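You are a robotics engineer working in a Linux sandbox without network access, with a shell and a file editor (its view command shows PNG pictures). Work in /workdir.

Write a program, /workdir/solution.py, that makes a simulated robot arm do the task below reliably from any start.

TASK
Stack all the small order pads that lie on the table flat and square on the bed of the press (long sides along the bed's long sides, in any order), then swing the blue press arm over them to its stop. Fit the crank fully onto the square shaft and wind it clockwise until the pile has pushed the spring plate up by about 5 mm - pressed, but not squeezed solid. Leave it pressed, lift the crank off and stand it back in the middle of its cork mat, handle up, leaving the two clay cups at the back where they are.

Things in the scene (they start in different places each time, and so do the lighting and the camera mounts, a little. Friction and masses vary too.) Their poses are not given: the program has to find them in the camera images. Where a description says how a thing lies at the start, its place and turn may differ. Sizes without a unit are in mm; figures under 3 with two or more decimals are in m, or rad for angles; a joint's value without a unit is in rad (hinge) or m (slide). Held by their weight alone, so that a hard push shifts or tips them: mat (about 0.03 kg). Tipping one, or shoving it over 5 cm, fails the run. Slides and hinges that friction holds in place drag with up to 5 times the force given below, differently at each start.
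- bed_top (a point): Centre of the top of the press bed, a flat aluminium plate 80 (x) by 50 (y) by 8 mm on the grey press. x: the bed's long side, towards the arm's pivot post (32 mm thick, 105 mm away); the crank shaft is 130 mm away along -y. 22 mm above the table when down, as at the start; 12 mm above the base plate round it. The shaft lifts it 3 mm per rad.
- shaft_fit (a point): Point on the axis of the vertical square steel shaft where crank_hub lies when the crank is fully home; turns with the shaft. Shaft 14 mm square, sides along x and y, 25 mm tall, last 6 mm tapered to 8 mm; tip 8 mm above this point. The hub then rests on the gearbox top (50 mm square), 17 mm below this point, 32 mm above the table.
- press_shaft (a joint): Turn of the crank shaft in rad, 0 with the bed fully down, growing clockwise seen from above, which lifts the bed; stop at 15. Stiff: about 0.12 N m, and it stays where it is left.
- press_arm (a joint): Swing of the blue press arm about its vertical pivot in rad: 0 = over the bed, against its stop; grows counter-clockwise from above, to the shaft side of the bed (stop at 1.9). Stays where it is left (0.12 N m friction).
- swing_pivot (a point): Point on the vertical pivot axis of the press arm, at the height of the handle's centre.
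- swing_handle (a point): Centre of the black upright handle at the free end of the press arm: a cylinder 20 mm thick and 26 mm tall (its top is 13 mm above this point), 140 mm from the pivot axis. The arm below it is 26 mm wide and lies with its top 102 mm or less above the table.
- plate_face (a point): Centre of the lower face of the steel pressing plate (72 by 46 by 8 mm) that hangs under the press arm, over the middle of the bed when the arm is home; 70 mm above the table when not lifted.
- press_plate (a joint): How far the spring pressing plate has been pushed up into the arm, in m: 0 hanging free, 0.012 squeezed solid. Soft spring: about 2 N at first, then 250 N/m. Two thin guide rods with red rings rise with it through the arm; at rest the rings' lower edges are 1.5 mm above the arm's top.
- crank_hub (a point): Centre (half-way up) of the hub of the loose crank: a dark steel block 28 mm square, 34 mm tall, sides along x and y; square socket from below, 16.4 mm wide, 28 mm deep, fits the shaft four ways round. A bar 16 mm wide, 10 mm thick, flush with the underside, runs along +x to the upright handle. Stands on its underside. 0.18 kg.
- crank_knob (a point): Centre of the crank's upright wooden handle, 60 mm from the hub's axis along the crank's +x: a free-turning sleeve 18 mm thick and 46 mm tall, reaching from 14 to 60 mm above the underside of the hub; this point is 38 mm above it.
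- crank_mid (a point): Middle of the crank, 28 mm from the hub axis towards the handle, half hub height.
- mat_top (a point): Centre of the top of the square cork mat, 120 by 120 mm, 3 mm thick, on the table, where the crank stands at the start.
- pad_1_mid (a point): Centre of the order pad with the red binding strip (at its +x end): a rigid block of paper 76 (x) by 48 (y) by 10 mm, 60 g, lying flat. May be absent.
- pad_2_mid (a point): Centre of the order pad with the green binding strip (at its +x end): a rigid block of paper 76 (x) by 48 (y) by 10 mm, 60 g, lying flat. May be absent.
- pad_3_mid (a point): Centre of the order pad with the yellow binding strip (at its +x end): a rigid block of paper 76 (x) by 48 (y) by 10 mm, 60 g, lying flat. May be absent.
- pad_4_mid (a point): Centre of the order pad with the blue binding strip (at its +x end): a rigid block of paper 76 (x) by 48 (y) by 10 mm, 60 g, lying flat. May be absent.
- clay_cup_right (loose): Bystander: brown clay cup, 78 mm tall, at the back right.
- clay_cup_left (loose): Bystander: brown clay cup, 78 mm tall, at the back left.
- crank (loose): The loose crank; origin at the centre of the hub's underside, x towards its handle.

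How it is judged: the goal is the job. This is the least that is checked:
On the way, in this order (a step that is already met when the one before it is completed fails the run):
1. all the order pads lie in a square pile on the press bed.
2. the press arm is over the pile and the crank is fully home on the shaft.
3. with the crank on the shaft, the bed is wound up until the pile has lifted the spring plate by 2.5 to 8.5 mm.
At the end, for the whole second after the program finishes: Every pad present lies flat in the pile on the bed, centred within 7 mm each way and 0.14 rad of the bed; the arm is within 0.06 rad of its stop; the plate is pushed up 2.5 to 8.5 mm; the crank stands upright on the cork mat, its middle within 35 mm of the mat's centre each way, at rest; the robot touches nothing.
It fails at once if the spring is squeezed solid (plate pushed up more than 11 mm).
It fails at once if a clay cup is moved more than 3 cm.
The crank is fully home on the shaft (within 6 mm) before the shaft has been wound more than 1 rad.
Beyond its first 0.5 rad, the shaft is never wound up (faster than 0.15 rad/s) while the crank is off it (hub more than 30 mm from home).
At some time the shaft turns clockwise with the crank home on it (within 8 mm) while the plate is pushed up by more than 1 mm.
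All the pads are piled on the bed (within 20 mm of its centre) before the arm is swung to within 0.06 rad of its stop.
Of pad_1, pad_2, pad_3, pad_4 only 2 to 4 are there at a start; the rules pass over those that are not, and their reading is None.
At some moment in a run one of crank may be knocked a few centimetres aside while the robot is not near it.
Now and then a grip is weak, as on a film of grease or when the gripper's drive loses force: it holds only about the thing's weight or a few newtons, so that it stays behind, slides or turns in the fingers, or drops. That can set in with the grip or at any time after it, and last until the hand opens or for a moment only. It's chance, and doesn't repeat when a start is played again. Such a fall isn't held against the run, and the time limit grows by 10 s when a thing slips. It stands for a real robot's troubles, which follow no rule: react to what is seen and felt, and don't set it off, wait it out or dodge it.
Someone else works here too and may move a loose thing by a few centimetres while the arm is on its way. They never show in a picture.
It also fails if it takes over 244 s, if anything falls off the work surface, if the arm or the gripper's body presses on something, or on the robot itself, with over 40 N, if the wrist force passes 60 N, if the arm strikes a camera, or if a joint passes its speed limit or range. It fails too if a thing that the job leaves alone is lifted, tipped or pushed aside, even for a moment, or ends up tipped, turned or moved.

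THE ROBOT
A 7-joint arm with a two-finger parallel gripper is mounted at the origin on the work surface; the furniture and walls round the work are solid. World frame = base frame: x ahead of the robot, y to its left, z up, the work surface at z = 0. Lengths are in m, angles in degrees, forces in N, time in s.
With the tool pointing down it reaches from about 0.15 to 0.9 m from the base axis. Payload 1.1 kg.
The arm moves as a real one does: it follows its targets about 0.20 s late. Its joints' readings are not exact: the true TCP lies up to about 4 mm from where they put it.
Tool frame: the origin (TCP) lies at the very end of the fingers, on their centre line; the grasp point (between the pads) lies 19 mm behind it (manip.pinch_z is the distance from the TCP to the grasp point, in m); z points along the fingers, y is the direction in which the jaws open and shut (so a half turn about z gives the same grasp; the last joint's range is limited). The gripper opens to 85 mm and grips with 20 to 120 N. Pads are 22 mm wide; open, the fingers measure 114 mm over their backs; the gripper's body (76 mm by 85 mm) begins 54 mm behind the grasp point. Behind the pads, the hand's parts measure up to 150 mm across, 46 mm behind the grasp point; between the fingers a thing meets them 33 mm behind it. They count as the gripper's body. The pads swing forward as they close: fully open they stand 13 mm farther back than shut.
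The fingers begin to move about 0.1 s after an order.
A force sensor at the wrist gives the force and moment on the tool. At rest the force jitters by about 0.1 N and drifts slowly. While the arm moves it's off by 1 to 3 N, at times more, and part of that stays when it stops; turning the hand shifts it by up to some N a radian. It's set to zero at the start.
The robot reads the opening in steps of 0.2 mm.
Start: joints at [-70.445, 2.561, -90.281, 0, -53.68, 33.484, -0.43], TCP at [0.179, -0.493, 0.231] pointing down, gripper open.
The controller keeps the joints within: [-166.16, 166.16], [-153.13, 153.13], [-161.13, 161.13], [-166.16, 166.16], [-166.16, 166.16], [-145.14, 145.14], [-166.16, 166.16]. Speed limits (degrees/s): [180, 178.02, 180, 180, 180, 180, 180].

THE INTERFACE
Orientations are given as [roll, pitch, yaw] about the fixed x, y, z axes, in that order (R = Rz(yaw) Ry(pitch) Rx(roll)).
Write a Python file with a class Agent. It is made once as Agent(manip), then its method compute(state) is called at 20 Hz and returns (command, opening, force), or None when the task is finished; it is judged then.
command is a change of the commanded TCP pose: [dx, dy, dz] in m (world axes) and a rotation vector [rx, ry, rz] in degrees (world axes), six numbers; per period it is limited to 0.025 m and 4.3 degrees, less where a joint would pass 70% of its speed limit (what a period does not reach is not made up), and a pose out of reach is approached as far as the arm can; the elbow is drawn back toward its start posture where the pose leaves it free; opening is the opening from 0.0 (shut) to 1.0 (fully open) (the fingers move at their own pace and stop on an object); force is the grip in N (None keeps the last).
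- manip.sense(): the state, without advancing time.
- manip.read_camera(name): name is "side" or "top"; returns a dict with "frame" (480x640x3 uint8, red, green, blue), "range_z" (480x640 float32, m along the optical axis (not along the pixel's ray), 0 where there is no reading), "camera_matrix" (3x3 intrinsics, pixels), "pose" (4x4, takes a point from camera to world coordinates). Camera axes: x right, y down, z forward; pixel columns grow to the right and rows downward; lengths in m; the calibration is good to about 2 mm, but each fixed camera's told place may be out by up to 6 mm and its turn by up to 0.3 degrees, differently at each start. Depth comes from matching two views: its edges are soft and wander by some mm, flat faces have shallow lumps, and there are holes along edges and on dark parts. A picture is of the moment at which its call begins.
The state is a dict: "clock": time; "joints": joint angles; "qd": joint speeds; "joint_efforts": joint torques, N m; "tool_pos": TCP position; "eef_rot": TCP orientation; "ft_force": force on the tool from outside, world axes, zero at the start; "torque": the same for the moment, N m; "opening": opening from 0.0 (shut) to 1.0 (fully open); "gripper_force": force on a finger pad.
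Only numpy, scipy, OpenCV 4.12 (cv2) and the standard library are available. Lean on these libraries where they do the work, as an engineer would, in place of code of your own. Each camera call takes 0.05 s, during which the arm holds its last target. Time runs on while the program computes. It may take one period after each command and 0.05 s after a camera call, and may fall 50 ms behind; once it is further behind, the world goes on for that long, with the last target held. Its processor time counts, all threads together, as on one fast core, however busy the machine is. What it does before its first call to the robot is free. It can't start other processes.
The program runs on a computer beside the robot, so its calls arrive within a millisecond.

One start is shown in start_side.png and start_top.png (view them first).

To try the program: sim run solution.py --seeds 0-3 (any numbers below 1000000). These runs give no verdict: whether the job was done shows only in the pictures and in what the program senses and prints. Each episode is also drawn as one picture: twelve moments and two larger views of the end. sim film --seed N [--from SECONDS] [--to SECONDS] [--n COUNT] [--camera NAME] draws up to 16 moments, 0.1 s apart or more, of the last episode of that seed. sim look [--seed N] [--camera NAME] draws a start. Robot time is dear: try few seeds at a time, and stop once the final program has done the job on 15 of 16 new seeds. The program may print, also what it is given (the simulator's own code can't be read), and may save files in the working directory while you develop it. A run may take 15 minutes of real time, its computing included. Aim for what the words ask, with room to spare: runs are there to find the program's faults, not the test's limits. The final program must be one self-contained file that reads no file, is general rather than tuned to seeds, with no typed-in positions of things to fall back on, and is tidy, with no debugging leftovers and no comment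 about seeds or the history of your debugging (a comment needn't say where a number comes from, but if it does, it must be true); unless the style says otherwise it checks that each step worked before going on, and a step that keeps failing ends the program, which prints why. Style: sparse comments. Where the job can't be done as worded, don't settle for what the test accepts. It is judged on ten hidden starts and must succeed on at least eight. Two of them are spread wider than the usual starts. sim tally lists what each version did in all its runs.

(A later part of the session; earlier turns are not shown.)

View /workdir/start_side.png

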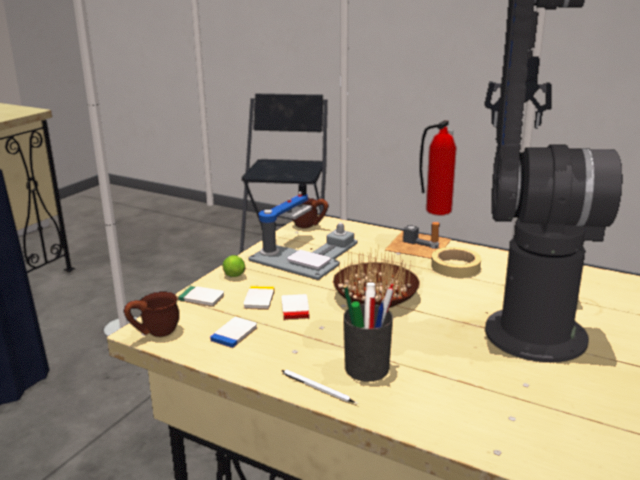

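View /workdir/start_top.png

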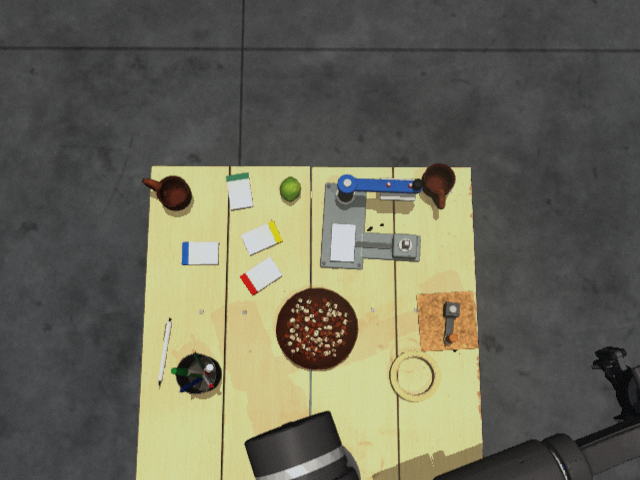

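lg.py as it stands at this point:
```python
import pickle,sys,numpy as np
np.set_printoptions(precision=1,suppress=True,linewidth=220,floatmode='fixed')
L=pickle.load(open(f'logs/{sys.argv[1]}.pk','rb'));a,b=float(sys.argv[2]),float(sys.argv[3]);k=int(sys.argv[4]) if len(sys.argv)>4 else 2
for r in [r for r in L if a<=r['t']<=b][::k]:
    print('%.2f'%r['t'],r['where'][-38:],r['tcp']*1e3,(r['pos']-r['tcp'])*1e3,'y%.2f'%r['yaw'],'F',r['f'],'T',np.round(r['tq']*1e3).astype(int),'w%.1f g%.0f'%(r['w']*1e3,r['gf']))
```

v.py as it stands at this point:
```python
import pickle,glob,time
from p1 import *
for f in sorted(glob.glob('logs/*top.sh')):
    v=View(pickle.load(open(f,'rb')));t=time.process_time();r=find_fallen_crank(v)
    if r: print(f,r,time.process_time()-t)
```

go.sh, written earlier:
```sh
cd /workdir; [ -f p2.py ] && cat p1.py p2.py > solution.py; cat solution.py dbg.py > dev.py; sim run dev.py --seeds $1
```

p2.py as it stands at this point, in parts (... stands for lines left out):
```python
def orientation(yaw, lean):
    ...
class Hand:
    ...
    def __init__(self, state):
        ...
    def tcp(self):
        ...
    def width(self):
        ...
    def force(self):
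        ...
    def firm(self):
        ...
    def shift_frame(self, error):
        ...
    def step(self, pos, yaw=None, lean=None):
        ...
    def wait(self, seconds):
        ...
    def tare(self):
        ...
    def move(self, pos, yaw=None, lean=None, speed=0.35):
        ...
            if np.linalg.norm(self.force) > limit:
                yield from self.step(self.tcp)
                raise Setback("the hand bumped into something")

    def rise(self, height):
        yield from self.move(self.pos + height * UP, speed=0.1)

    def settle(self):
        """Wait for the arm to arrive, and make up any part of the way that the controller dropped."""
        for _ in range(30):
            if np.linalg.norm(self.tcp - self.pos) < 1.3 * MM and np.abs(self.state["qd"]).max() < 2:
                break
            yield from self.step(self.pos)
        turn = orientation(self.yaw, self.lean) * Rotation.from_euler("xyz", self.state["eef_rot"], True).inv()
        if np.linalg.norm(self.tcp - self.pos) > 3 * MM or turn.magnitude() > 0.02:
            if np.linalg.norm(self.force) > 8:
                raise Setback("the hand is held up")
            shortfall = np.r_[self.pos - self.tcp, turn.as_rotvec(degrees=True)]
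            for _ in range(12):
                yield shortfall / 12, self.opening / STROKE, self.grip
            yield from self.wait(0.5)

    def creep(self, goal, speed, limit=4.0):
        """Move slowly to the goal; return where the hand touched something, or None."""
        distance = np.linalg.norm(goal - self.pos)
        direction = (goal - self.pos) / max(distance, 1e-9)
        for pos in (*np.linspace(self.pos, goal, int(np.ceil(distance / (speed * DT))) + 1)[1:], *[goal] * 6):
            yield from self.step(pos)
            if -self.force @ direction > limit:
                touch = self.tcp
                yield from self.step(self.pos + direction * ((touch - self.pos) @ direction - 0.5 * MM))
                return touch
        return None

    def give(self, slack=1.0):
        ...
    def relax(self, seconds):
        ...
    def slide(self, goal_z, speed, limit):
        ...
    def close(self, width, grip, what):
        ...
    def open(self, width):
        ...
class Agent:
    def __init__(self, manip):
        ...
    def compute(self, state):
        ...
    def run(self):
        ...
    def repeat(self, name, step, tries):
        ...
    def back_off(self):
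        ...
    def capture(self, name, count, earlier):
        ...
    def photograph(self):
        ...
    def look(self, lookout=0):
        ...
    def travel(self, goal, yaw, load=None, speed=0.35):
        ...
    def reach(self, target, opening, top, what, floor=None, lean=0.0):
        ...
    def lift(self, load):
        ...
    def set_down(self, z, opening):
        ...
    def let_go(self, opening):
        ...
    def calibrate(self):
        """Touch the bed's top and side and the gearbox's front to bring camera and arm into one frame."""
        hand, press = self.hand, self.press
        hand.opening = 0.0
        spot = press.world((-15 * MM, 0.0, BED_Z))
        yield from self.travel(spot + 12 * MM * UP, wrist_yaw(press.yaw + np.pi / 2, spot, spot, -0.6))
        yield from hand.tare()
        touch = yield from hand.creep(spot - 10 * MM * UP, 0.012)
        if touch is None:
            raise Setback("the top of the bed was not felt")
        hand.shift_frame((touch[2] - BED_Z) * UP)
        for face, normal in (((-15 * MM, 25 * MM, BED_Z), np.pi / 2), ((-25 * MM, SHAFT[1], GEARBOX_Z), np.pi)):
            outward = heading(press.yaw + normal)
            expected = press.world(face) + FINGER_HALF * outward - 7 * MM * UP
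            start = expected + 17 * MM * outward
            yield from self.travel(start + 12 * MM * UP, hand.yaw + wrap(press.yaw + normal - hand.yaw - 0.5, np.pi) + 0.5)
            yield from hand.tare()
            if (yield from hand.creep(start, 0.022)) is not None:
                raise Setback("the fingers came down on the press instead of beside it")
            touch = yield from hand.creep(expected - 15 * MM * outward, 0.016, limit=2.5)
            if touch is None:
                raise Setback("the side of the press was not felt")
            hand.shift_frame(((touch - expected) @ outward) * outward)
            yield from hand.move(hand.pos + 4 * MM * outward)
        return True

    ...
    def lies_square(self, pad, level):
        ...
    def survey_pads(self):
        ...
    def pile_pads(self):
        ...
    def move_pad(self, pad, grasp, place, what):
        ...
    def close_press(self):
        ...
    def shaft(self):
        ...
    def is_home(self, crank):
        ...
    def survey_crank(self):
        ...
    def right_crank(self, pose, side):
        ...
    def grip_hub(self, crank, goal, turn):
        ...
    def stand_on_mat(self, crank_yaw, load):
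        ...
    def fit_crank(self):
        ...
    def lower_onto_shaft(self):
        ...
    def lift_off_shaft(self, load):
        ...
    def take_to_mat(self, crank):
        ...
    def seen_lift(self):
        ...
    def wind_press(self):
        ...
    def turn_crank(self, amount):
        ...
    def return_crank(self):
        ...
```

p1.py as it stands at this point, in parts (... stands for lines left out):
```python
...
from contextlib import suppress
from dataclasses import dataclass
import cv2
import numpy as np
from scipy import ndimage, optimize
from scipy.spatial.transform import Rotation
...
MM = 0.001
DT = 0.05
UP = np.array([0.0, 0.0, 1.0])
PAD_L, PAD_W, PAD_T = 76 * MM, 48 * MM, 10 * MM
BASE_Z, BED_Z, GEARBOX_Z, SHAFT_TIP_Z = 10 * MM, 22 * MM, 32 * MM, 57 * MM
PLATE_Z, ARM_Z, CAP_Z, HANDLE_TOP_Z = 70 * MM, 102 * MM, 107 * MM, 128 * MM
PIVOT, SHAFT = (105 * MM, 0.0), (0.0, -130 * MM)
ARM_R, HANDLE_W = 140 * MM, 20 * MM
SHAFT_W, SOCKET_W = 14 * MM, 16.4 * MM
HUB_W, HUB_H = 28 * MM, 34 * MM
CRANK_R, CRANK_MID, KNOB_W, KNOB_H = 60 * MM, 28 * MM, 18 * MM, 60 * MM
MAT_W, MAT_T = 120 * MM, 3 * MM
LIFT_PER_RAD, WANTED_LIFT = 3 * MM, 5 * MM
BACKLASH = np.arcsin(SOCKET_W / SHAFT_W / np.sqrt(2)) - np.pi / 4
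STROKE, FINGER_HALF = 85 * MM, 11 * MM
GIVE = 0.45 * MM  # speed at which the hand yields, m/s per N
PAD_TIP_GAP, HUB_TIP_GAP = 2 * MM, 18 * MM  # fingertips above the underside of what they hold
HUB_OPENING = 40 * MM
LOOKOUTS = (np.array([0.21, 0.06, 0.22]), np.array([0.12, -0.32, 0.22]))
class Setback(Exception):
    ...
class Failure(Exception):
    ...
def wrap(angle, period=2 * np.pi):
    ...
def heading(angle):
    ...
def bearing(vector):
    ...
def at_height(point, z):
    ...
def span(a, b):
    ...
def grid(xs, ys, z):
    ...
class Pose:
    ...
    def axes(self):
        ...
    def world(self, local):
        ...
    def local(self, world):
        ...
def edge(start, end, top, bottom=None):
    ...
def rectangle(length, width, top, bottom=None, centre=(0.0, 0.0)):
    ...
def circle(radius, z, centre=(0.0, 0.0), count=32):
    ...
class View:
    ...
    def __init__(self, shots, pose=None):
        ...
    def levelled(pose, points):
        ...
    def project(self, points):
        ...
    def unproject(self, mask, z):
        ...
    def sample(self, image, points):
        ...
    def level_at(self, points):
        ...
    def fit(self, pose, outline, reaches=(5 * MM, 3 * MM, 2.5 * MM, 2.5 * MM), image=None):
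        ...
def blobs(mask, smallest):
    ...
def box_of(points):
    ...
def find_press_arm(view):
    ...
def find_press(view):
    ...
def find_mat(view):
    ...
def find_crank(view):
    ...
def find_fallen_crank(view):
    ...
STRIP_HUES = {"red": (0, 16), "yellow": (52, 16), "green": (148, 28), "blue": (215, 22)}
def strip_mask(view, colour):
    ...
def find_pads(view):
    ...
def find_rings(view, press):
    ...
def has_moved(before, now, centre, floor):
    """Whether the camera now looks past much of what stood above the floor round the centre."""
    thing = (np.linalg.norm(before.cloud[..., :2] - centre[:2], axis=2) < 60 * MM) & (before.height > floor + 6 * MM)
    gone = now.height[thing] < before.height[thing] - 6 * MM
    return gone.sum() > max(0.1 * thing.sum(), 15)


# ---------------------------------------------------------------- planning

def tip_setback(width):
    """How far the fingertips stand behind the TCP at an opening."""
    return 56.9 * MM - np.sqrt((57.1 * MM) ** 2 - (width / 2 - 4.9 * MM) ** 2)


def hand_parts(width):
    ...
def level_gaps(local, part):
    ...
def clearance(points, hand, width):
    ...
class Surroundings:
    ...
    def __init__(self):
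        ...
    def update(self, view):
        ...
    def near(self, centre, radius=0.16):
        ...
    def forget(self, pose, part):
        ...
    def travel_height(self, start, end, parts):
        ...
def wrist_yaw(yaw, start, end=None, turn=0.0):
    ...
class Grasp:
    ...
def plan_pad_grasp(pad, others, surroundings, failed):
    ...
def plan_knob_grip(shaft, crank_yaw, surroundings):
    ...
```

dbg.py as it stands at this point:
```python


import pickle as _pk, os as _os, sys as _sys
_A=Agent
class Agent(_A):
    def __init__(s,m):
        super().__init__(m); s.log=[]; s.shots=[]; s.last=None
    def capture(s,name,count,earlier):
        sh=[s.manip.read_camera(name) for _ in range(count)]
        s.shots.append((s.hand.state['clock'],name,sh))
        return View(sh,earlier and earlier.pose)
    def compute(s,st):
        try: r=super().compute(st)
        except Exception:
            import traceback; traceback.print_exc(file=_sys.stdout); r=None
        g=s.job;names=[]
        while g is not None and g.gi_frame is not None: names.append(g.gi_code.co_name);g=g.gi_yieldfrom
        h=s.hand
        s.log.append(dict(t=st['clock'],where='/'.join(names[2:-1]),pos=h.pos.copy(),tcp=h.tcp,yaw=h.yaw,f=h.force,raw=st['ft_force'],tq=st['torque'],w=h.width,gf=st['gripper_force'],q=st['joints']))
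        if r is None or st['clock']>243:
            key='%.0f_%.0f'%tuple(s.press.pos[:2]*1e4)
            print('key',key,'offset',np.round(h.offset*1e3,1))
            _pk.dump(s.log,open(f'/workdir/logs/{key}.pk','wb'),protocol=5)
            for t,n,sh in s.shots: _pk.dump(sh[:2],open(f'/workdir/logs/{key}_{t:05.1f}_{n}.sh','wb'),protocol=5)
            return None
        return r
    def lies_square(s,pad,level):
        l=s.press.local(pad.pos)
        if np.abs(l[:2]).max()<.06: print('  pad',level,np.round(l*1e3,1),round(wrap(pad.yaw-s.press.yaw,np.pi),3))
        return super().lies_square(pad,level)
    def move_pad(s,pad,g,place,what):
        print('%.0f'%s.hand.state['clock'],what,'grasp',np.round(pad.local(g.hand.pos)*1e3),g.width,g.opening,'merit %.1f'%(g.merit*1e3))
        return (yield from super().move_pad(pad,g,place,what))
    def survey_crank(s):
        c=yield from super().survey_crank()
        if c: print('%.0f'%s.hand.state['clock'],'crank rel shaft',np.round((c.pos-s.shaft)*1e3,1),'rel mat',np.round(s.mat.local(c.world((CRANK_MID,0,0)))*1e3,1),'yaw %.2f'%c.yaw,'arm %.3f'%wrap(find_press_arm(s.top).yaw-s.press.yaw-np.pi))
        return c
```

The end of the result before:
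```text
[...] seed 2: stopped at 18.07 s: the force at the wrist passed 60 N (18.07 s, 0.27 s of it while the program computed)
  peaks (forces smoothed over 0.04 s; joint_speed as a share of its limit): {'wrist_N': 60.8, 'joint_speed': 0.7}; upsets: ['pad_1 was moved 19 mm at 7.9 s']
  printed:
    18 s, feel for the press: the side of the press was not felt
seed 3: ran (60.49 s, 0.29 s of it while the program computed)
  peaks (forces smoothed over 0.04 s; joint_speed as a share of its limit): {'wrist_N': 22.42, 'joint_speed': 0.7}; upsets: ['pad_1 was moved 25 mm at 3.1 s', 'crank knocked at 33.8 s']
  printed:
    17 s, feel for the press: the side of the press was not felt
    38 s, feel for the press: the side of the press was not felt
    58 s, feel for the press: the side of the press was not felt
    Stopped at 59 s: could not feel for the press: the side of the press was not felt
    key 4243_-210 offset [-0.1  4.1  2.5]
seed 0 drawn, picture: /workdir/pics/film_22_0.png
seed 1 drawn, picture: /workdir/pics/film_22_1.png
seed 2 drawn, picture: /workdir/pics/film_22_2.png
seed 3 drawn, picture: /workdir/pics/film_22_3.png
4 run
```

```bash
cd /workdir; python3 lg.py 4786_-553 0 19 6
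```

```text
0.00 calibrate/travel/move [ 179.3 -493.0  230.6] [ 0.4  0.7 -0.2] y-1.22 F [0.0 0.0 0.0] T [-4 -3 -6] w85.0 g0
0.77 calibrate/travel/move [ 182.2 -489.8  229.4] [17.9 28.8 -8.6] y-1.03 F [-1.4 -0.9  0.9] T [-48  14   1] w58.7 g0
1.07 calibrate/travel/move [ 208.5 -450.1  217.6] [ 31.8  51.2 -15.6] y-0.65 F [-0.6  1.2  0.1] T [-13  21  11] w12.1 g0
1.37 calibrate/travel/move [ 248.7 -388.6  199.3] [ 32.2  52.6 -16.4] y-0.27 F [-0.7  1.8 -0.6] T [ 11  14 -13] w0.0 g0
1.67 calibrate/travel/move [ 289.4 -325.9  180.2] [ 32.0  52.6 -16.4] y0.11 F [ 0.1 -1.0  0.2] T [-2 12 20] w0.0 g0
1.97 calibrate/travel/move [ 328.6 -261.8  160.8] [ 33.5  51.3 -16.2] y0.50 F [ 0.2 -1.3 -0.2] T [-25  21  10] w0.0 g0
2.27 calibrate/travel/move [ 369.9 -199.8  144.4] [ 32.9  52.1 -18.9] y0.88 F [-0.9 -0.1  0.8] T [-41  41  19] w0.0 g0
2.57 calibrate/travel/move [ 408.3 -136.4  123.3] [ 34.7  50.8 -16.7] y1.26 F [-0.8 -1.3  0.4] T [-12  36   6] w0.0 g0
2.87 calibrate/travel/move [444.1 -78.4 104.6] [19.2 24.2 -7.6] y1.45 F [-0.3 -1.3  0.2] T [-14   1  36] w0.0 g0
3.17 calibrate/travel/move [460.7 -55.4  96.5] [  3.0   1.9 -25.8] y1.45 F [-0.9 -0.9 -0.0] T [-1 13 19] w0.0 g0
3.47 calibrate/travel/move [465.3 -54.5  60.7] [ -1.6   0.9 -26.7] y1.45 F [-0.6 -1.0 -0.4] T [-30  42   7] w0.0 g0
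3.77 calibrate/travel/settle [463.5 -53.9  35.7] [ 0.2  0.4 -1.7] y1.45 F [-0.5 -1.1 -0.0] T [-32  16   0] w0.0 g0
4.07 calibrate/travel/settle [464.2 -53.8  35.3] [-0.6  0.3 -1.3] y1.45 F [-0.6 -0.9  0.6] T [-24   8   5] w0.0 g0
4.37 calibrate/creep [463.9 -53.8  34.7] [-0.2  0.3 -2.5] y1.45 F [-0.0  0.2 -0.1] T [-44  31   3] w0.0 g0
4.67 calibrate/creep [463.8 -53.8  32.1] [-0.1  0.3 -3.5] y1.45 F [-0.1 -0.4 -0.3] T [-45  19  26] w0.0 g0
4.97 calibrate/creep [463.8 -53.8  28.6] [-0.1  0.2 -3.5] y1.45 F [0.1 0.1 0.1] T [-40  12  13] w0.0 g0
5.27 calibrate/creep [463.8 -53.8  25.0] [-0.1  0.2 -3.5] y1.45 F [ 0.2 -0.3  0.1] T [-57   2  21] w0.0 g0
5.57 calibrate/travel/move [463.9 -53.8  22.1] [-0.2  0.3 17.5] y1.45 F [-1.7  0.1  4.2] T [  2 308  16] w0.0 g2
5.87 calibrate/travel/move [463.7 -52.4  37.7] [ 3.2 25.1  2.9] y1.45 F [ 0.2 -0.9  0.3] T [-75  16  18] w0.0 g0
6.17 calibrate/travel/move [468.5 -17.9  41.7] [ 1.5 16.9 -2.2] y1.45 F [-0.6  0.0  0.4] T [-18   6  17] w0.0 g0
6.47 calibrate/travel/settle [470.9  -1.8  37.5] [ -0.9   0.9 -10.5] y1.45 F [-0.4 -0.2  0.2] T [-37  -3  12] w0.0 g0
6.77 calibrate/travel/settle [470.4  -1.6  28.5] [-0.3  0.6 -1.5] y1.45 F [-0.0 -0.1 -0.2] T [-28  20  28] w0.0 g0
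7.07 calibrate/tare [470.3  -1.2  28.0] [-0.3  0.3 -1.0] y1.45 F [-0.0  0.1  0.0] T [-44  16  14] w0.0 g0
7.37 calibrate/creep [470.2  -1.3  26.1] [-0.2  0.4 -5.6] y1.45 F [ 0.1  0.1 -0.0] T [-45  17  15] w0.0 g0
7.67 calibrate/creep [470.1  -1.4  19.7] [-0.0  0.4 -4.7] y1.45 F [-0.1  0.1 -0.5] T [-30  21  -2] w0.0 g0
7.97 calibrate/creep [470.0  -1.3  15.8] [-0.1 -0.4 -0.8] y1.45 F [ 0.0 -0.1 -0.1] T [-35  10  -1] w0.0 g0
8.27 calibrate/creep [469.9  -1.8  15.6] [-0.6 -4.6 -0.6] y1.45 F [0.1 0.3 0.0] T [-28  11   6] w0.0 g0
8.57 calibrate/creep [469.1  -7.3  15.0] [-0.3 -3.7 -0.0] y1.45 F [ 0.3  0.1 -0.3] T [-32  21  31] w0.0 g0
8.87 calibrate/creep [468.5 -12.3  14.6] [-0.2 -3.4  0.4] y1.45 F [-0.1  0.1 -0.4] T [-22  16   9] w0.0 g0
9.17 calibrate/creep [468.4 -17.0  15.2] [-0.7 -3.3 -0.2] y1.45 F [ 0.1  0.0 -0.1] T [-47  -1  10] w0.0 g0
9.47 calibrate/move [468.5 -17.9  15.6] [ 0.1  4.6 -0.6] y1.45 F [ 1.0  8.4 -1.0] T [1570 -157   29] w0.0 g4
9.77 calibrate/travel/move [467.3 -15.0  17.9] [ 1.2  1.7 24.5] y1.45 F [-0.0  0.3 -0.9] T [-53 -10   7] w0.0 g0
10.07 calibrate/travel/move [469.4 -14.2  42.8] [-4.5 -9.5  0.9] y1.55 F [ 0.3  0.2 -0.0] T [-28   1  14] w0.0 g0
10.37 calibrate/travel/move [466.2 -29.1  46.7] [-13.9 -30.4  -3.1] y1.89 F [ 0.5 -0.4 -0.7] T [-29  14  19] w0.0 g0
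10.67 calibrate/travel/move [452.3 -66.0  46.7] [-14.0 -33.0  -3.1] y2.27 F [ 1.2 -0.7  1.1] T [-29  -5  18] w0.0 g0
10.97 calibrate/travel/move [ 438.5 -105.7   46.8] [-14.1 -32.8  -3.1] y2.64 F [ 0.9  0.3 -0.3] T [-38   0 -13] w0.0 g0
11.27 calibrate/travel/move [ 427.4 -123.4   44.3] [-14.6 -48.1  -0.7] y2.96 F [ 0.6 -0.3  0.4] T [-26 -14   5] w0.0 g0
11.57 calibrate/travel/move [ 425.7 -114.8   37.8] [-15.2 -63.3   2.6] y3.02 F [ 0.5  0.2 -0.0] T [ 16 -18  -1] w0.0 g0
11.87 calibrate/travel/settle [ 425.9 -112.4   32.4] [-15.4 -65.7   4.6] y3.02 F [ 0.3 -0.3  0.1] T [  9 -14  -7] w0.0 g0
12.17 calibrate/travel/settle [ 426.4 -112.3   30.0] [-15.9 -65.7   7.0] y3.02 F [ 0.8 -0.1 -0.1] T [ 24 -18  26] w0.0 g0
12.47 calibrate/travel/settle [ 426.3 -112.2   29.3] [-15.9 -65.9   7.7] y3.02 F [0.7 0.2 0.2] T [ 35 -24  -2] w0.0 g0
12.77 calibrate/travel/settle [ 426.3 -112.2   29.2] [-15.9 -65.9   7.8] y3.02 F [ 0.8 -0.2  0.1] T [ 30 -29  -7] w0.0 g0
13.07 calibrate/travel/settle [ 426.4 -112.2   29.2] [-15.9 -65.9   7.8] y3.02 F [1.0 0.1 0.1] T [27 -4  4] w0.0 g0
13.37 calibrate/travel [ 426.3 -112.2   30.0] [-15.9 -65.9   7.0] y3.02 F [0.9 0.2 0.1] T [ 14 -19  10] w0.0 g0
13.67 calibrate/travel [ 416.6 -111.2   27.2] [ -6.2 -66.9   9.8] y3.02 F [ 1.5  0.0 -0.1] T [ 39 -39  10] w0.0 g0
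13.97 calibrate/travel/settle/wait [ 402.3 -113.1   27.7] [  8.1 -65.0   9.3] y3.02 F [ 0.1 -0.1  0.5] T [45 15 -6] w0.0 g0
14.27 calibrate/travel/settle/wait [ 402.1 -113.7   27.9] [  8.4 -64.3   9.1] y3.02 F [ 0.6 -0.3  0.1] T [ 35 -11   2] w0.0 g0
14.57 calibrate/creep [ 400.0 -114.4   27.4] [ 10.5 -63.6   6.3] y3.02 F [ 0.1 -0.2  0.3] T [32 -2  7] w0.0 g0
14.87 calibrate/creep [ 398.7 -114.5   22.8] [ 11.7 -63.6   4.4] y3.02 F [-0.3 -0.1 -0.4] T [ 37 -11  13] w0.0 g0
15.17 calibrate/creep [ 398.9 -114.8   16.3] [ 11.5 -63.3   8.7] y3.02 F [-0.4  0.1 -0.0] T [35 -6  6] w0.0 g0
15.47 calibrate/creep [ 399.0 -114.8   15.1] [ 14.6 -63.6   9.9] y3.02 F [ 0.0 -0.2  0.0] T [ 27 -16  21] w0.0 g0
15.77 calibrate/creep [ 402.1 -115.4   14.3] [ 16.1 -63.6  10.7] y3.02 F [ 0.0 -0.2  0.1] T [ 48 -15   7] w0.0 g0
16.07 calibrate/creep [ 407.8 -116.1   15.0] [ 15.0 -63.4  10.0] y3.02 F [ 0.1 -0.3 -0.2] T [ 43 -11 -15] w0.0 g0
16.37 calibrate/creep [ 412.5 -116.2   15.1] [ 14.9 -63.9   9.9] y3.02 F [-0.2 -0.4  0.0] T [32 -3  4] w0.0 g0
16.67 calibrate/creep [ 417.2 -116.7   15.1] [ 14.9 -64.0   9.9] y3.02 F [-0.2  0.1  0.1] T [31 -3  3] w0.0 g0
16.97 calibrate/creep [ 421.9 -117.2   15.1] [ 14.9 -64.1   9.9] y3.02 F [-0.4 -0.4 -0.2] T [ 33 -14   2] w0.0 g0
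17.27 calibrate/creep [ 426.5 -117.7   15.1] [ 14.9 -64.1   9.9] y3.02 F [-0.2 -0.1 -0.1] T [ 42 -19  10] w0.0 g0
17.57 calibrate/creep [ 430.6 -118.2   15.0] [ 11.6 -63.7  10.0] y3.02 F [-0.3  0.2 -0.7] T [ 20 -13  -6] w0.0 g0
17.87 back_off/relax [ 430.5 -117.8   10.7] [ 11.7 -64.0   4.4] y3.02 F [ 0.1  0.2 -0.1] T [39 -5 -1] w0.0 g0
18.17 back_off/rise/move [ 430.2 -117.5    7.5] [ 11.9 -64.3  18.8] y3.02 F [-5.9  1.6 27.7] T [-158  867  -68] w-0.0 g12
18.47 back_off/rise/move [ 432.2 -118.1   19.1] [ 10.0 -63.8  26.7] y3.02 F [ 0.5 -0.2 -0.9] T [ 36 -43  27] w0.0 g0
18.77 calibrate/travel/move [ 430.1 -116.7   37.7] [ 12.1 -65.2  40.8] y3.02 F [-0.3 -0.3 -0.5] T [52 -4 19] w0.0 g0
```

```bash
cd /workdir; python3 - <<'E'
s=open('p2.py').read()
s=s.replace("""        yield from self.travel(spot + 12 * MM * UP, wrist_yaw(press.yaw + np.pi / 2, spot, spot, -0.6))
""","""        along = wrist_yaw(press.yaw, press.pos)
        yield from self.travel(spot + 12 * MM * UP, along - np.pi / 2)
""")
s=s.replace("hand.yaw + wrap(press.yaw + normal - hand.yaw - 0.5, np.pi) + 0.5)","along + normal - np.pi)")
a=s.index("    def settle(self):");b=s.index("    def creep(")
s=s[:a]+'''    def shortfall(self):
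        """The command that would take the hand from where it is to where it should be, if that is far."""
        turn = orientation(self.yaw, self.lean) * Rotation.from_euler("xyz", self.state["eef_rot"], True).inv()
        if np.linalg.norm(self.tcp - self.pos) < 3 * MM and turn.magnitude() < 0.02:
            return None
        return np.r_[self.pos - self.tcp, turn.as_rotvec(degrees=True)]

    def settle(self):
        """Wait for the arm to arrive, and make up any part of the way that the controller dropped."""
        for _ in range(30):
            if np.linalg.norm(self.tcp - self.pos) < 1.3 * MM and np.abs(self.state["qd"]).max() < 2:
                break
            yield from self.step(self.pos)
        shortfall = self.shortfall()
        if shortfall is None:
            return
        if np.linalg.norm(self.force) > 8:
            raise Setback("the hand is held up")
        for _ in range(16):
            yield shortfall / 16, self.opening / STROKE, self.grip
        yield from self.wait(0.8)
        if self.shortfall() is not None:
            raise Failure("the arm cannot reach the pose it needs")

'''+s[b:]
open('p2.py','w').write(s)
E
rm logs/*; bash go.sh 0-3
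```

```text
seed 0: ran (132.47 s, 1.02 s of it while the program computed)
  peaks (forces smoothed over 0.04 s; joint_speed as a share of its limit): {'wrist_N': 25.56, 'joint_speed': 0.59}; upsets: ['crank knocked at 42.0 s']
  printed:
    17 green pad grasp [  0.   0. -11.] 0.048 0.064 merit 10.0
      pad 0 [ 0.1 -0.5 32. ] -0.014
    28 blue pad grasp [  0.   0. -11.] 0.048 0.064 merit 10.0
      pad 1 [ 0.2 -0.6 42. ] -0.002
    40 yellow pad grasp [  0.   0. -18.] 0.076 0.085 merit 6.0
      pad 2 [ 0.3  0.4 52. ] -0.002
    66 crank rel shaft [ -91.4 -106.   -29. ] rel mat [  9.7 -11.2   0. ] yaw 2.43 arm -0.000
    70 s, fit the crank: the crank has been moved
    73 crank rel shaft [ -91.4 -106.   -29. ] rel mat [-11.2  -9.7   0. ] yaw 2.43 arm -0.000
    76 s, fit the crank: the crank has been moved
    80 crank rel shaft [ -91.4 -106.   -29. ] rel mat [-11.2  -9.7   0. ] yaw 2.43 arm -0.000
    95 crank rel shaft [ 0.8 -0.6  0. ] rel mat [103.3  71.4  29. ] yaw 3.01 arm -0.000
    95 crank rel shaft [ 0.8 -0.6  0. ] rel mat [  71.4 -103.3   29. ] yaw 3.01 arm -0.000
    116 crank rel shaft [-0.6 -0.6  0. ] rel mat [130.6  93.4  29. ] yaw 1.62 arm -0.000
    Plate lift 5.1 mm by the turns, 4.7 mm by the rings
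    116 crank rel shaft [-0.6 -0.6  0. ] rel mat [130.5  93.4  29. ] yaw 1.62 arm -0.000
    131 crank rel shaft [-122.4 -105.9  -29. ] rel mat [-0.4  0.   0. ] yaw 1.60 arm -0.001
    Done at 131 s with 3 pads pressed
    key 4786_-553 offset [-3.5 -0.9  2.7]
seed 1: ran (116.17 s, 0.87 s of it while the program computed)
  peaks (forces smoothed over 0.04 s; joint_speed as a share of its limit): {'wrist_N': 23.25, 'joint_speed': 0.53}; upsets: ['crank knocked at 34.6 s']
  printed:
    17 red pad grasp [  0.   0. -11.] 0.048 0.064 merit 10.0
      pad 0 [ 0.8 -0.5 32. ] 0.003
    30 blue pad grasp [  0.   0. -18.] 0.076 0.085 merit 6.0
      pad 1 [-0.  -0.2 42. ] 0.005
    58 crank rel shaft [-110.6 -168.6  -29. ] rel mat [20.  39.7  0. ] yaw 2.86 arm 0.001
    75 crank rel shaft [0.2 0.5 0. ] rel mat [121.8 -84.4  29. ] yaw 3.28 arm 0.001
    75 crank rel shaft [0.2 0.5 0. ] rel mat [ -84.4 -121.9   29. ] yaw 3.28 arm 0.001
    99 crank rel shaft [-1.5  0.7  0. ] rel mat [-114.1  -99.    29. ] yaw 4.82 arm 0.001
    Plate lift 5.0 mm by the turns, 4.2 mm by the rings
    99 crank rel shaft [-1.5  0.7  0. ] rel mat [-114.1  -98.9   29. ] yaw 4.82 arm 0.001
    115 crank rel shaft [-119.   -95.2  -29. ] rel mat [0.1 1.  0. ] yaw 4.81 arm 0.001
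    Done at 115 s with 2 pads pressed
    key 4584_-3 offset [ 2.9 -8.2  2.6]
seed 2: ran (124.8 s, 0.7 s of it while the program computed)
  peaks (forces smoothed over 0.04 s; joint_speed as a share of its limit): {'wrist_N': 30.1, 'joint_speed': 0.58}; upsets: ['pad_1 was moved 19 mm at 7.2 s', 'crank knocked at 41.0 s']
  printed:
    17 red pad grasp [  0.   0. -11.] 0.048 0.064 merit 10.0
    22 s: weak grip on the red pad, taking a fresh hold
      pad 0 [-0.6 -0.5 32. ] -0.012
    31 yellow pad grasp [  0.   0. -11.] 0.048 0.064 merit 10.0
      pad 1 [ 0.4 -0.2 42. ] 0.003
    43 green pad grasp [  0.   0. -11.] 0.048 0.064 merit 10.0
      pad 2 [ 1.2 -0.5 52. ] 0.011
    70 crank rel shaft [-81.6 -90.1 -29. ] rel mat [-31.7   1.4   0. ] yaw 2.54 arm -0.005
    77 s: weak grip on the crank, taking a fresh hold
    87 crank rel shaft [ 1.1 -0.   0. ] rel mat [-95.  -88.1  29. ] yaw 3.03 arm -0.005
    87 crank rel shaft [ 1.1 -0.   0. ] rel mat [-95.  -88.1  29. ] yaw 3.03 arm -0.005
    108 crank rel shaft [-0.8 -0.6  0. ] rel mat [-114.3 -116.5   29. ] yaw 1.63 arm -0.005
    Plate lift 5.1 mm by the turns, 4.2 mm by the rings
    108 crank rel shaft [-0.7 -0.7  0. ] rel mat [-114.3 -116.5   29. ] yaw 1.63 arm -0.005
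    123 crank rel shaft [-134.1  -96.4  -29. ] rel mat [-0.2  1.3  0. ] yaw 1.62 arm -0.005
    Done at 123 s with 3 pads pressed
    key 4853_-682 offset [-5.8 -2.4  2.7]
seed 3: ran (111.67 s, 0.92 s of it while the program computed)
  peaks (forces smoothed over 0.04 s; joint_speed as a share of its limit): {'wrist_N': 26.28, 'joint_speed': 0.56}; upsets: ['pad_1 was moved 25 mm at 2.4 s', 'crank knocked at 33.8 s']
  printed:
    16 red pad grasp [  0.   0. -11.] 0.048 0.064 merit 10.0
    22 s: weak grip on the red pad, taking a fresh hold
      pad 0 [ 0.3 -0.4 32. ] 0.011
    29 yellow pad grasp [  0.   0. -11.] 0.048 0.064 merit 10.0
      pad 1 [-0.3 -0.3 42. ] 0.011
    55 crank rel shaft [-117.1 -138.6  -29. ] rel mat [-27.3  33.7   0. ] yaw 3.49 arm -0.003
    70 crank rel shaft [0.4 0.9 0. ] rel mat [134.4 -62.1  29. ] yaw 3.17 arm -0.003
    70 crank rel shaft [0.3 0.8 0. ] rel mat [134.2 -62.1  29. ] yaw 3.18 arm -0.002
    95 crank rel shaft [-1.   0.4  0. ] rel mat [110.4 -92.2  29. ] yaw 4.72 arm -0.003
    Plate lift 5.0 mm by the turns, 4.5 mm by the rings
    95 crank rel shaft [-1.   0.4  0. ] rel mat [110.4 -92.2  29. ] yaw 4.72 arm -0.003
    110 crank rel shaft [-106.5  -98.2  -29. ] rel mat [-1.  -0.3  0. ] yaw 4.72 arm -0.003
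    Done at 110 s with 2 pads pressed
    key 4243_-210 offset [-0.9  4.   2.5]
seed 0 drawn, picture: /workdir/pics/film_26_0.png
seed 1 drawn, picture: /workdir/pics/film_26_1.png
seed 2 drawn, picture: /workdir/pics/film_26_2.png
seed 3 drawn, picture: /workdir/pics/film_26_3.png
4 run
```

```bash
cd /workdir; ls logs | grep 4786 | tr '\n' ' '; cat > v.py <<'E'
import pickle,glob
from p1 import *
fs=sorted(glob.glob('logs/4786_-553_0[67]*side.sh'));print(fs)
rows=[];pose=None
for f in fs[:4]:
    v=View(pickle.load(open(f,'rb')),pose);pose=v.pose
    u,r=v.project(np.array([.37,-.29,.02])).astype(int);sl=np.s_[r-35:r+25,u-45:u+45]
    h=cv2.applyColorMap(np.clip(np.nan_to_num(v.height)/.07*255,0,255).astype(np.uint8),cv2.COLORMAP_TURBO);h[np.isnan(v.height)]=0
    rows.append(np.vstack([cv2.resize(x[sl],None,fx=5,fy=5,interpolation=0) for x in(v.rgb[...,::-1].astype(np.uint8),h)]))
cv2.imwrite('m.png',np.hstack(rows))
E
python3 v.py
```

View /workdir/m.png

```text
4786_-553.pk 4786_-553_000.0_side.sh 4786_-553_000.0_top.sh 4786_-553_016.5_side.sh 4786_-553_016.5_top.sh 4786_-553_019.2_side.sh 4786_-553_028.2_side.sh 4786_-553_028.2_top.sh 4786_-553_030.7_side.sh 4786_-553_040.0_side.sh 4786_-553_040.0_top.sh 4786_-553_043.0_side.sh 4786_-553_053.2_side.sh 4786_-553_053.2_top.sh 4786_-553_066.4_side.sh 4786_-553_066.4_top.sh 4786_-553_069.9_side.sh 4786_-553_073.3_side.sh 4786_-553_073.3_top.sh 4786_-553_076.1_side.sh 4786_-553_079.6_side.sh 4786_-553_079.6_top.sh 4786_-553_082.4_side.sh 4786_-553_095.5_side.sh 4786_-553_095.5_top.sh 4786_-553_115.7_side.sh 4786_-553_115.7_top.sh 4786_-553_130.8_side.sh 4786_-553_130.8_top.sh ['logs/4786_-553_066.4_side.sh', 'logs/4786_-553_069.9_side.sh', 'logs/4786_-553_073.3_side.sh', 'logs/4786_-553_076.1_side.sh', 'logs/4786_-553_079.6_side.sh']
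```

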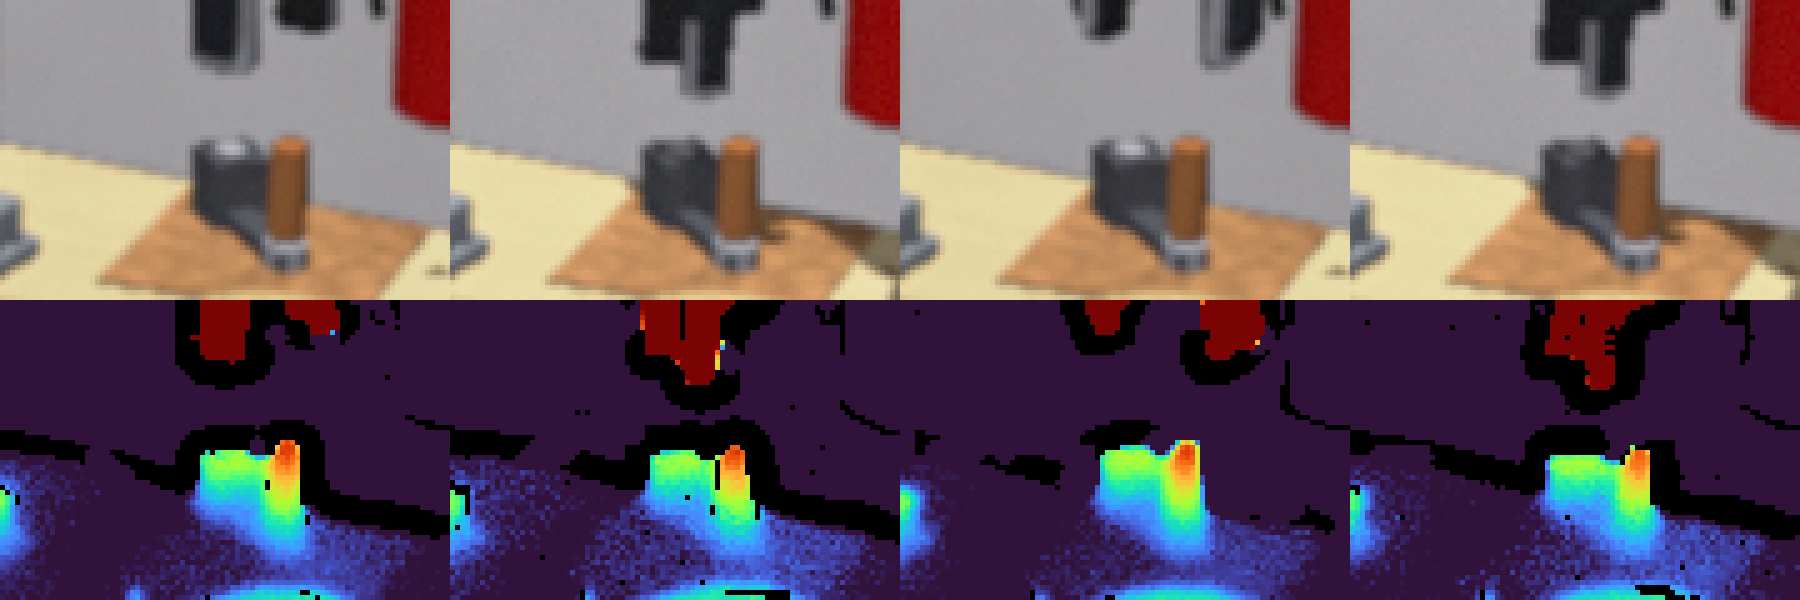

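```bash
cd /workdir; python3 - <<'E'
s=open('p1.py').read()
a=s.index("    thing = (np.linalg.norm(before");b=s.index("# ---------------------------------------------------------------- planning")
s=s[:a]+'''    thing = (np.linalg.norm(before.cloud[..., :2] - centre[:2], axis=2) < 60 * MM) \\
        & (before.height > floor + 6 * MM) & (before.height < floor + 60 * MM)
    smooth = cv2.medianBlur(np.nan_to_num(now.height, nan=-1.0), 3)
    highest = cv2.dilate(smooth, np.ones((3, 5), np.uint8))
    gone = thing & np.isfinite(now.height) & (highest < before.height - 6 * MM)
    return gone.sum() > max(0.06 * thing.sum(), 12)


'''+s[b:]
open('p1.py','w').write(s)
E
cat > v.py <<'E'
import pickle,glob,re
src=open('p1.py').read().replace("return gone.sum() > max(0.06 * thing.sum(), 12)","return int(gone.sum()),int(thing.sum())");exec(src)
for k in sorted(glob.glob('logs/*.pk')):
    k=k[:-3];fs=sorted(glob.glob(k+'_*side.sh'));pose=None;S=[]
    for f in fs:
        v=View(pickle.load(open(f,'rb')),pose);pose=v.pose;S.append(v)
    T=[View(pickle.load(open(f,'rb'))) for f in sorted(glob.glob(k+'_*top.sh'))[:5]]
    print(k,[f[-13:-8] for f in fs])
    for c,p in find_pads(T[0]).items(): print('  ',c,[has_moved(S[0],v,p.pos,0)[0] for v in S[1:7]],has_moved(S[0],S[0],p.pos,0)[1])
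    for j,t in((0,0),(-4,4)):
        cr=find_crank(T[t]);print('   crank',[has_moved(S[0 if t==0 else 7],v,cr.pos,.013)[0] for v in S],has_moved(S[0],S[0],cr.pos,.013)[1])
E
python3 v.py
```

```text
logs/4243_-210 ['000.0', '016.3', '019.6', '029.2', '032.1', '041.1', '054.6', '057.2', '070.4', '094.8', '109.9']
   red [156, 90, 516, 493, 518, 510] 552
   yellow [0, 9, 1, 7, 534, 545] 609
   crank [0, 0, 0, 0, 0, 110, 82, 68, 72, 73, 47] 120
   crank [93, 93, 71, 74, 70, 2, 2, 0, 82, 73, 67] 159
logs/4584_-3 ['000.0', '017.5', '020.5', '030.3', '033.1', '043.3', '058.0', '061.5', '074.9', '099.5', '114.5']
   red [0, 0, 475, 459, 500, 489] 508
   blue [0, 0, 0, 0, 721, 718] 733
   crank [0, 0, 0, 0, 0, 101, 86, 81, 136, 88, 63] 156
   crank [135, 126, 103, 118, 140, 2, 1, 0, 132, 145, 52] 195
logs/4786_-553 ['000.0', '016.5', '019.2', '028.2', '030.7', '040.0', '043.0', '053.2', '066.4', '069.9', '073.3', '076.1', '079.6', '082.4', '095.5', '115.7', '130.8']
   yellow [0, 0, 0, 1, 0, 0] 549
   green [0, 0, 423, 108, 432, 414] 463
   blue [0, 0, 0, 0, 592, 584] 655
   crank [0, 0, 0, 0, 0, 0, 95, 106, 103, 103, 113, 103, 107, 105, 106, 136, 101] 151
   crank [51, 74, 29, 39, 66, 42, 0, 0, 0, 0, 0, 5, 0, 0, 113, 133, 38] 94
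logs/4853_-682 ['000.0', '017.0', '020.3', '030.5', '033.7', '043.5', '046.4', '055.8', '069.9', '073.3', '087.4', '107.7', '123.2']
   red [75, 62, 464, 41, 455, 454] 464
   yellow [0, 0, 0, 0, 748, 738] 798
   green [0, 0, 0, 0, 0, 0] 478
   crank [0, 0, 5, 0, 3, 83, 82, 75, 86, 79, 116, 97, 78] 173
   crank [60, 37, 76, 44, 48, 0, 2, 0, 0, 1, 88, 96, 64] 116
```

```bash
cd /workdir; rm logs/*; sed -i "s/^    def survey_crank(s):/    def survey_crank(s):/" dbg.py; bash go.sh 4-9 | grep -v "drawn"
```

```bash
cd /workdir; cat > h1.py <<'E'

_B=Agent
class Agent(_B):
    def run(s):
        s.photograph(); s.press=find_press(s.top); s.mat=find_mat(s.top)
        yield from s.repeat("cal",s.calibrate,3)
        h=s.hand
        for spot,dyaw,sgn in (((0.08,0.03),0.5,1),((0.0,0.0),-0.9,-1)):
            c=yield from s.survey_crank()
            load=yield from s.grip_hub(c,s.mat.pos,0); yield from s.lift(load)
            g=s.mat.pos+(*spot,0.06)
            yield from h.move(at_height(h.pos,.07)); yield from h.move(g,bearing(g)+sgn*1.2+dyaw*.3)
            yield from h.move(h.pos,lean=1.0); yield from h.settle(); yield from h.tare()
            yield from h.creep(at_height(g,0.015),.02)
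            yield from h.open(.045); yield from h.wait(.6); yield from h.rise(.06)
            print('laid',h.state['clock'])
            yield from s.repeat("back",s.return_crank,7)
            print('recovered',h.state['clock'])
    def right_crank(s,p,side):
        print('fallen',p,side)
        yield from super().right_crank(p,side)
E
cat solution.py dbg.py h1.py > x.py; sim run x.py --seeds 3
```

```text
seed 4: ran (129.08 s, 1.13 s of it while the program computed)
  peaks (forces smoothed over 0.04 s; joint_speed as a share of its limit): {'wrist_N': 23.52, 'joint_speed': 0.54}
  printed:
    17 red pad grasp [  0.   0. -11.] 0.048 0.064 merit 10.0
      pad 0 [ 0.1 -0.3 32. ] 0.002
    29 yellow pad grasp [  0.   0. -11.] 0.048 0.064 merit 10.0
      pad 1 [-0.  -0.3 42. ] -0.003
    42 green pad grasp [  0.   0. -11.] 0.048 0.064 merit 10.0
      pad 2 [-0.5 -0.2 52. ] -0.011
    54 blue pad grasp [  0.   0. -11.] 0.048 0.064 merit 10.0
      pad 3 [-0.3 -0.4 62. ] -0.015
    79 crank rel shaft [-134.1  -47.4  -29. ] rel mat [ 4.  -5.2  0. ] yaw 4.02 arm -0.001
    95 crank rel shaft [ 0.9 -1.6  0. ] rel mat [-138.8  -64.2   29. ] yaw 4.59 arm -0.001
    95 crank rel shaft [ 0.9 -1.6  0. ] rel mat [-138.8  -64.2   29. ] yaw 4.59 arm -0.001
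    112 crank rel shaft [-0.9  0.3  0. ] rel mat [-162.2 -105.1   29. ] yaw 0.28 arm -0.001
    Plate lift 5.0 mm by the turns, 5.0 mm by the rings
    112 crank rel shaft [-0.9  0.3  0. ] rel mat [-162.2 -105.1   29. ] yaw 0.28 arm -0.001
    127 crank rel shaft [-176.6  -81.9  -29. ] rel mat [ 1.  -0.2  0. ] yaw 0.27 arm -0.001
    Done at 127 s with 4 pads pressed
    key 4882_-666 offset [ 5.2 -2.   2.7]
seed 5: ran (129.2 s, 0.85 s of it while the program computed)
  peaks (forces smoothed over 0.04 s; joint_speed as a share of its limit): {'wrist_N': 23.25, 'joint_speed': 0.53}; upsets: ['crank knocked at 19.8 s']
  printed:
    17 red pad grasp [  0.   0. -11.] 0.048 0.064 merit 10.0
      pad 0 [-0.9 -0.2 32. ] -0.0
    29 yellow pad grasp [  0.   0. -11.] 0.048 0.064 merit 10.0
      pad 1 [-0.2 -0.2 42. ] -0.005
    40 green pad grasp [  0.   0. -11.] 0.048 0.064 merit 10.0
      pad 2 [-0.6 -0.3 52. ] -0.003
    53 blue pad grasp [  0.   0. -11.] 0.048 0.064 merit 10.0
      pad 3 [ 0.2 -0.2 62. ] -0.005
    78 crank rel shaft [ -81.8 -157.5  -29. ] rel mat [ -6.7 -59.    0. ] yaw 2.41 arm -0.001
    95 crank rel shaft [ 1.1 -0.7  0. ] rel mat [ 144.  -108.4   29. ] yaw 3.09 arm -0.001
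    95 crank rel shaft [ 1.1 -0.7  0. ] rel mat [ 144.  -108.4   29. ] yaw 3.09 arm -0.001
    112 crank rel shaft [-1.7  1.2  0. ] rel mat [ 124.7 -146.6   29. ] yaw 5.04 arm -0.001
    Plate lift 5.0 mm by the turns, 4.8 mm by the rings
    112 crank rel shaft [-1.7  1.2  0. ] rel mat [-146.7 -124.6   29. ] yaw 5.04 arm -0.001
    127 crank rel shaft [-168.5  -94.5  -29. ] rel mat [0.5 0.1 0. ] yaw 5.04 arm -0.001
    Done at 127 s with 4 pads pressed
    key 4837_-203 offset [ 0.1 -0.3  2.7]
seed 6: ran (122.47 s, 0.88 s of it while the program computed)
  peaks (forces smoothed over 0.04 s; joint_speed as a share of its limit): {'wrist_N': 23.25, 'joint_speed': 0.59}; upsets: ['crank knocked at 7.4 s']
  printed:
    17 red pad grasp [  0.   0. -11.] 0.048 0.064 merit 10.0
      pad 0 [ 1.1 -0.  32. ] 0.005
    29 yellow pad grasp [  0.   0. -11.] 0.048 0.064 merit 10.0
      pad 1 [ 2.5 -0.3 42. ] -0.009
    55 crank rel shaft [-124.7  -48.9  -29. ] rel mat [11.4  0.1  0. ] yaw 3.72 arm -0.001
    71 crank rel shaft [ 0.7 -0.   0. ] rel mat [  84.4 -116.    29. ] yaw 3.12 arm -0.001
    71 crank rel shaft [ 0.7 -0.   0. ] rel mat [  84.4 -116.    29. ] yaw 3.12 arm -0.001
    96 crank rel shaft [-1.1  0.8  0. ] rel mat [-142.8  -58.4   29. ] yaw 4.67 arm -0.001
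    Plate lift 5.0 mm by the turns, 4.8 mm by the rings
    96 crank rel shaft [-1.2  0.8  0. ] rel mat [-142.8  -58.4   29. ] yaw 4.67 arm -0.001
    102 s, put the crank back: the grip has gone weak
    106 crank rel shaft [-0.6  0.5  0. ] rel mat [  58.1 -142.8   29. ] yaw 4.65 arm -0.001
    121 crank rel shaft [-147.4  -48.1  -29. ] rel mat [-0.3  0.5  0. ] yaw 4.67 arm -0.001
    Done at 121 s with 2 pads pressed
    key 4945_-644 offset [-1.7  1.2  2.8]
seed 7: ran (121.69 s, 1.04 s of it while the program computed)
  peaks (forces smoothed over 0.04 s; joint_speed as a share of its limit): {'wrist_N': 24.71, 'joint_speed': 0.47}; upsets: ['crank knocked at 14.7 s']
  printed:
    17 red pad grasp [  0.   0. -11.] 0.048 0.064 merit 10.0
      pad 0 [ 1.  -0.4 32. ] -0.003
    29 blue pad grasp [  0.   0. -11.] 0.048 0.064 merit 10.0
      pad 1 [ 1.  -0.6 42. ] 0.003
    41 green pad grasp [  0.   0. -18.] 0.076 0.085 merit 6.0
      pad 2 [-0.7  0.4 52. ] 0.003
    67 crank rel shaft [-207.9  -60.8  -29. ] rel mat [24.3 45.4  0. ] yaw 0.77 arm 0.001
    83 crank rel shaft [-0.2 -1.1  0. ] rel mat [  67.  -151.6   29. ] yaw 1.50 arm 0.001
    83 crank rel shaft [-0.2 -1.1  0. ] rel mat [  67.  -151.5   29. ] yaw 1.51 arm 0.001
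    105 crank rel shaft [-1.3  0.7  0. ] rel mat [  41.4 -173.2   29. ] yaw 0.13 arm 0.001
    Plate lift 5.0 mm by the turns, rings not readable
    105 crank rel shaft [-1.2  0.7  0. ] rel mat [  41.4 -173.2   29. ] yaw 0.13 arm 0.001
    120 crank rel shaft [-167.7  -63.4  -29. ] rel mat [-0.4  0.2  0. ] yaw 0.13 arm 0.001
    Done at 120 s with 3 pads pressed
    key 5103_-575 offset [-4.5 -1.4  2.8]
seed 8: ran (111.19 s, 0.29 s of it while the program computed)
  peaks (forces smoothed over 0.04 s; joint_speed as a share of its limit): {'wrist_N': 27.38, 'joint_speed': 0.54}; upsets: ['pad_1 was moved 16 mm at 7.2 s', 'crank knocked at 23.8 s']
  printed:
    16 red pad grasp [  0.   0. -11.] 0.048 0.064 merit 10.0
      pad 0 [-0.3 -0.2 32. ] -0.005
    28 yellow pad grasp [  0.   0. -11.] 0.048 0.064 merit 10.0
      pad 1 [ 0.1 -0.2 42. ] -0.005
    54 crank rel shaft [-113.1 -139.   -29. ] rel mat [  0.8 -22.1   0. ] yaw 2.06 arm 0.001
    70 crank rel shaft [ 0.9 -0.9  0. ] rel mat [-117.  -169.5   29. ] yaw 1.64 arm 0.001
    70 crank rel shaft [ 0.9 -0.9  0. ] rel mat [-117.  -169.4   29. ] yaw 1.64 arm 0.001
    95 crank rel shaft [1.2 0.9 0. ] rel mat [ -92.8 -140.2   29. ] yaw 3.21 arm 0.001
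    Plate lift 5.0 mm by the turns, rings not readable
    95 crank rel shaft [1.2 0.9 0. ] rel mat [ -92.8 -140.2   29. ] yaw 3.21 arm 0.001
    110 crank rel shaft [ -98.6 -134.3  -29. ] rel mat [ 0.1 -0.1  0. ] yaw 3.21 arm 0.001
    Done at 110 s with 2 pads pressed
    key 4552_-78 offset [0.4 1.1 2.7]
seed 9: ran (138.84 s, 0.69 s of it while the program computed)
  peaks (forces smoothed over 0.04 s; joint_speed as a share of its limit): {'wrist_N': 24.4, 'joint_speed': 0.5}; upsets: ['pad_1 was moved 22 mm at 18.0 s', 'crank knocked at 40.0 s']
  printed:
    17 red pad grasp [  0.   0. -11.] 0.048 0.064 merit 10.0
    21 s, pile the pads: a finger met something beside the red pad
    24 red pad grasp [  0.   0. -11.] 0.048 0.064 merit 10.0
      pad 0 [ 0.5 -0.4 32. ] -0.003
    36 yellow pad grasp [  0.   0. -11.] 0.048 0.064 merit 10.0
      pad 1 [ 0.3 -0.5 42. ] -0.002
    49 blue pad grasp [  0.   0. -11.] 0.048 0.064 merit 10.0
      pad 2 [ 0.1 -0.5 52. ] 0.012
    61 green pad grasp [  0.   0. -11.] 0.048 0.064 merit 9.7
      pad 3 [-0.3 -0.5 62. ] 0.011
    88 crank rel shaft [-149.8 -105.4  -29. ] rel mat [-30.1  19.3   0. ] yaw 1.90 arm -0.001
    105 crank rel shaft [ 1.  -0.9  0. ] rel mat [  49.  -153.9   29. ] yaw 1.63 arm -0.001
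    105 crank rel shaft [ 1.1 -0.9  0. ] rel mat [  48.9 -154.    29. ] yaw 1.63 arm -0.001
    122 crank rel shaft [-0.3  1.1  0. ] rel mat [123.1  15.9  29. ] yaw 3.57 arm -0.001
    Plate lift 5.0 mm by the turns, 4.7 mm by the rings
    122 crank rel shaft [-0.3  1.1  0. ] rel mat [123.1  15.9  29. ] yaw 3.57 arm -0.001
    137 crank rel shaft [-119.9  -34.2  -29. ] rel mat [0.6 0.8 0. ] yaw 3.56 arm -0.001
    Done at 137 s with 4 pads pressed
    key 5145_-671 offset [-8.2 -2.4  2.9]
6 run
```

```text
seed 3: ran (114.52 s, 0.28 s of it while the program computed)
  peaks (forces smoothed over 0.04 s; joint_speed as a share of its limit): {'wrist_N': 25.49, 'joint_speed': 0.59}; upsets: ['pad_1 was moved 25 mm at 2.2 s', 'crank knocked at 33.8 s']
  printed:
    16 crank rel shaft [ -82.2 -137.1  -29. ] rel mat [-21.   -0.5   0. ] yaw 3.47 arm 1.655
    laid 30.6
    fallen Pose(pos=array([ 0.35851419, -0.25254384,  0.00557295]), yaw=np.float64(0.6690923976917755)) -1
    fallen Pose(pos=array([ 0.2795683 , -0.2782043 ,  0.00458215]), yaw=np.float64(0.8537737444094515)) -1
    65 crank rel shaft [-132.2 -112.9  -29. ] rel mat [-0.7  3.6  0. ] yaw 5.61 arm 1.655
    recovered 65.2083
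    65 crank rel shaft [-132.2 -112.9  -29. ] rel mat [-0.7  3.6  0. ] yaw 5.61 arm 1.655
    laid 78.2333
    fallen Pose(pos=array([ 0.32292323, -0.27551034,  0.00324668]), yaw=np.float64(4.137814093321945)) 1
    fallen Pose(pos=array([ 0.31142997, -0.24098612,  0.00485578]), yaw=np.float64(3.9905833678017086)) 1
    113 crank rel shaft [-132.6 -107.4  -29. ] rel mat [2.3 0.9 0. ] yaw 5.48 arm 1.655
    recovered 112.8333
    key 4243_-210 offset [-0.9  4.   2.5]
seed 3 drawn, picture: /workdir/pics/film_33_3.png
1 run
```

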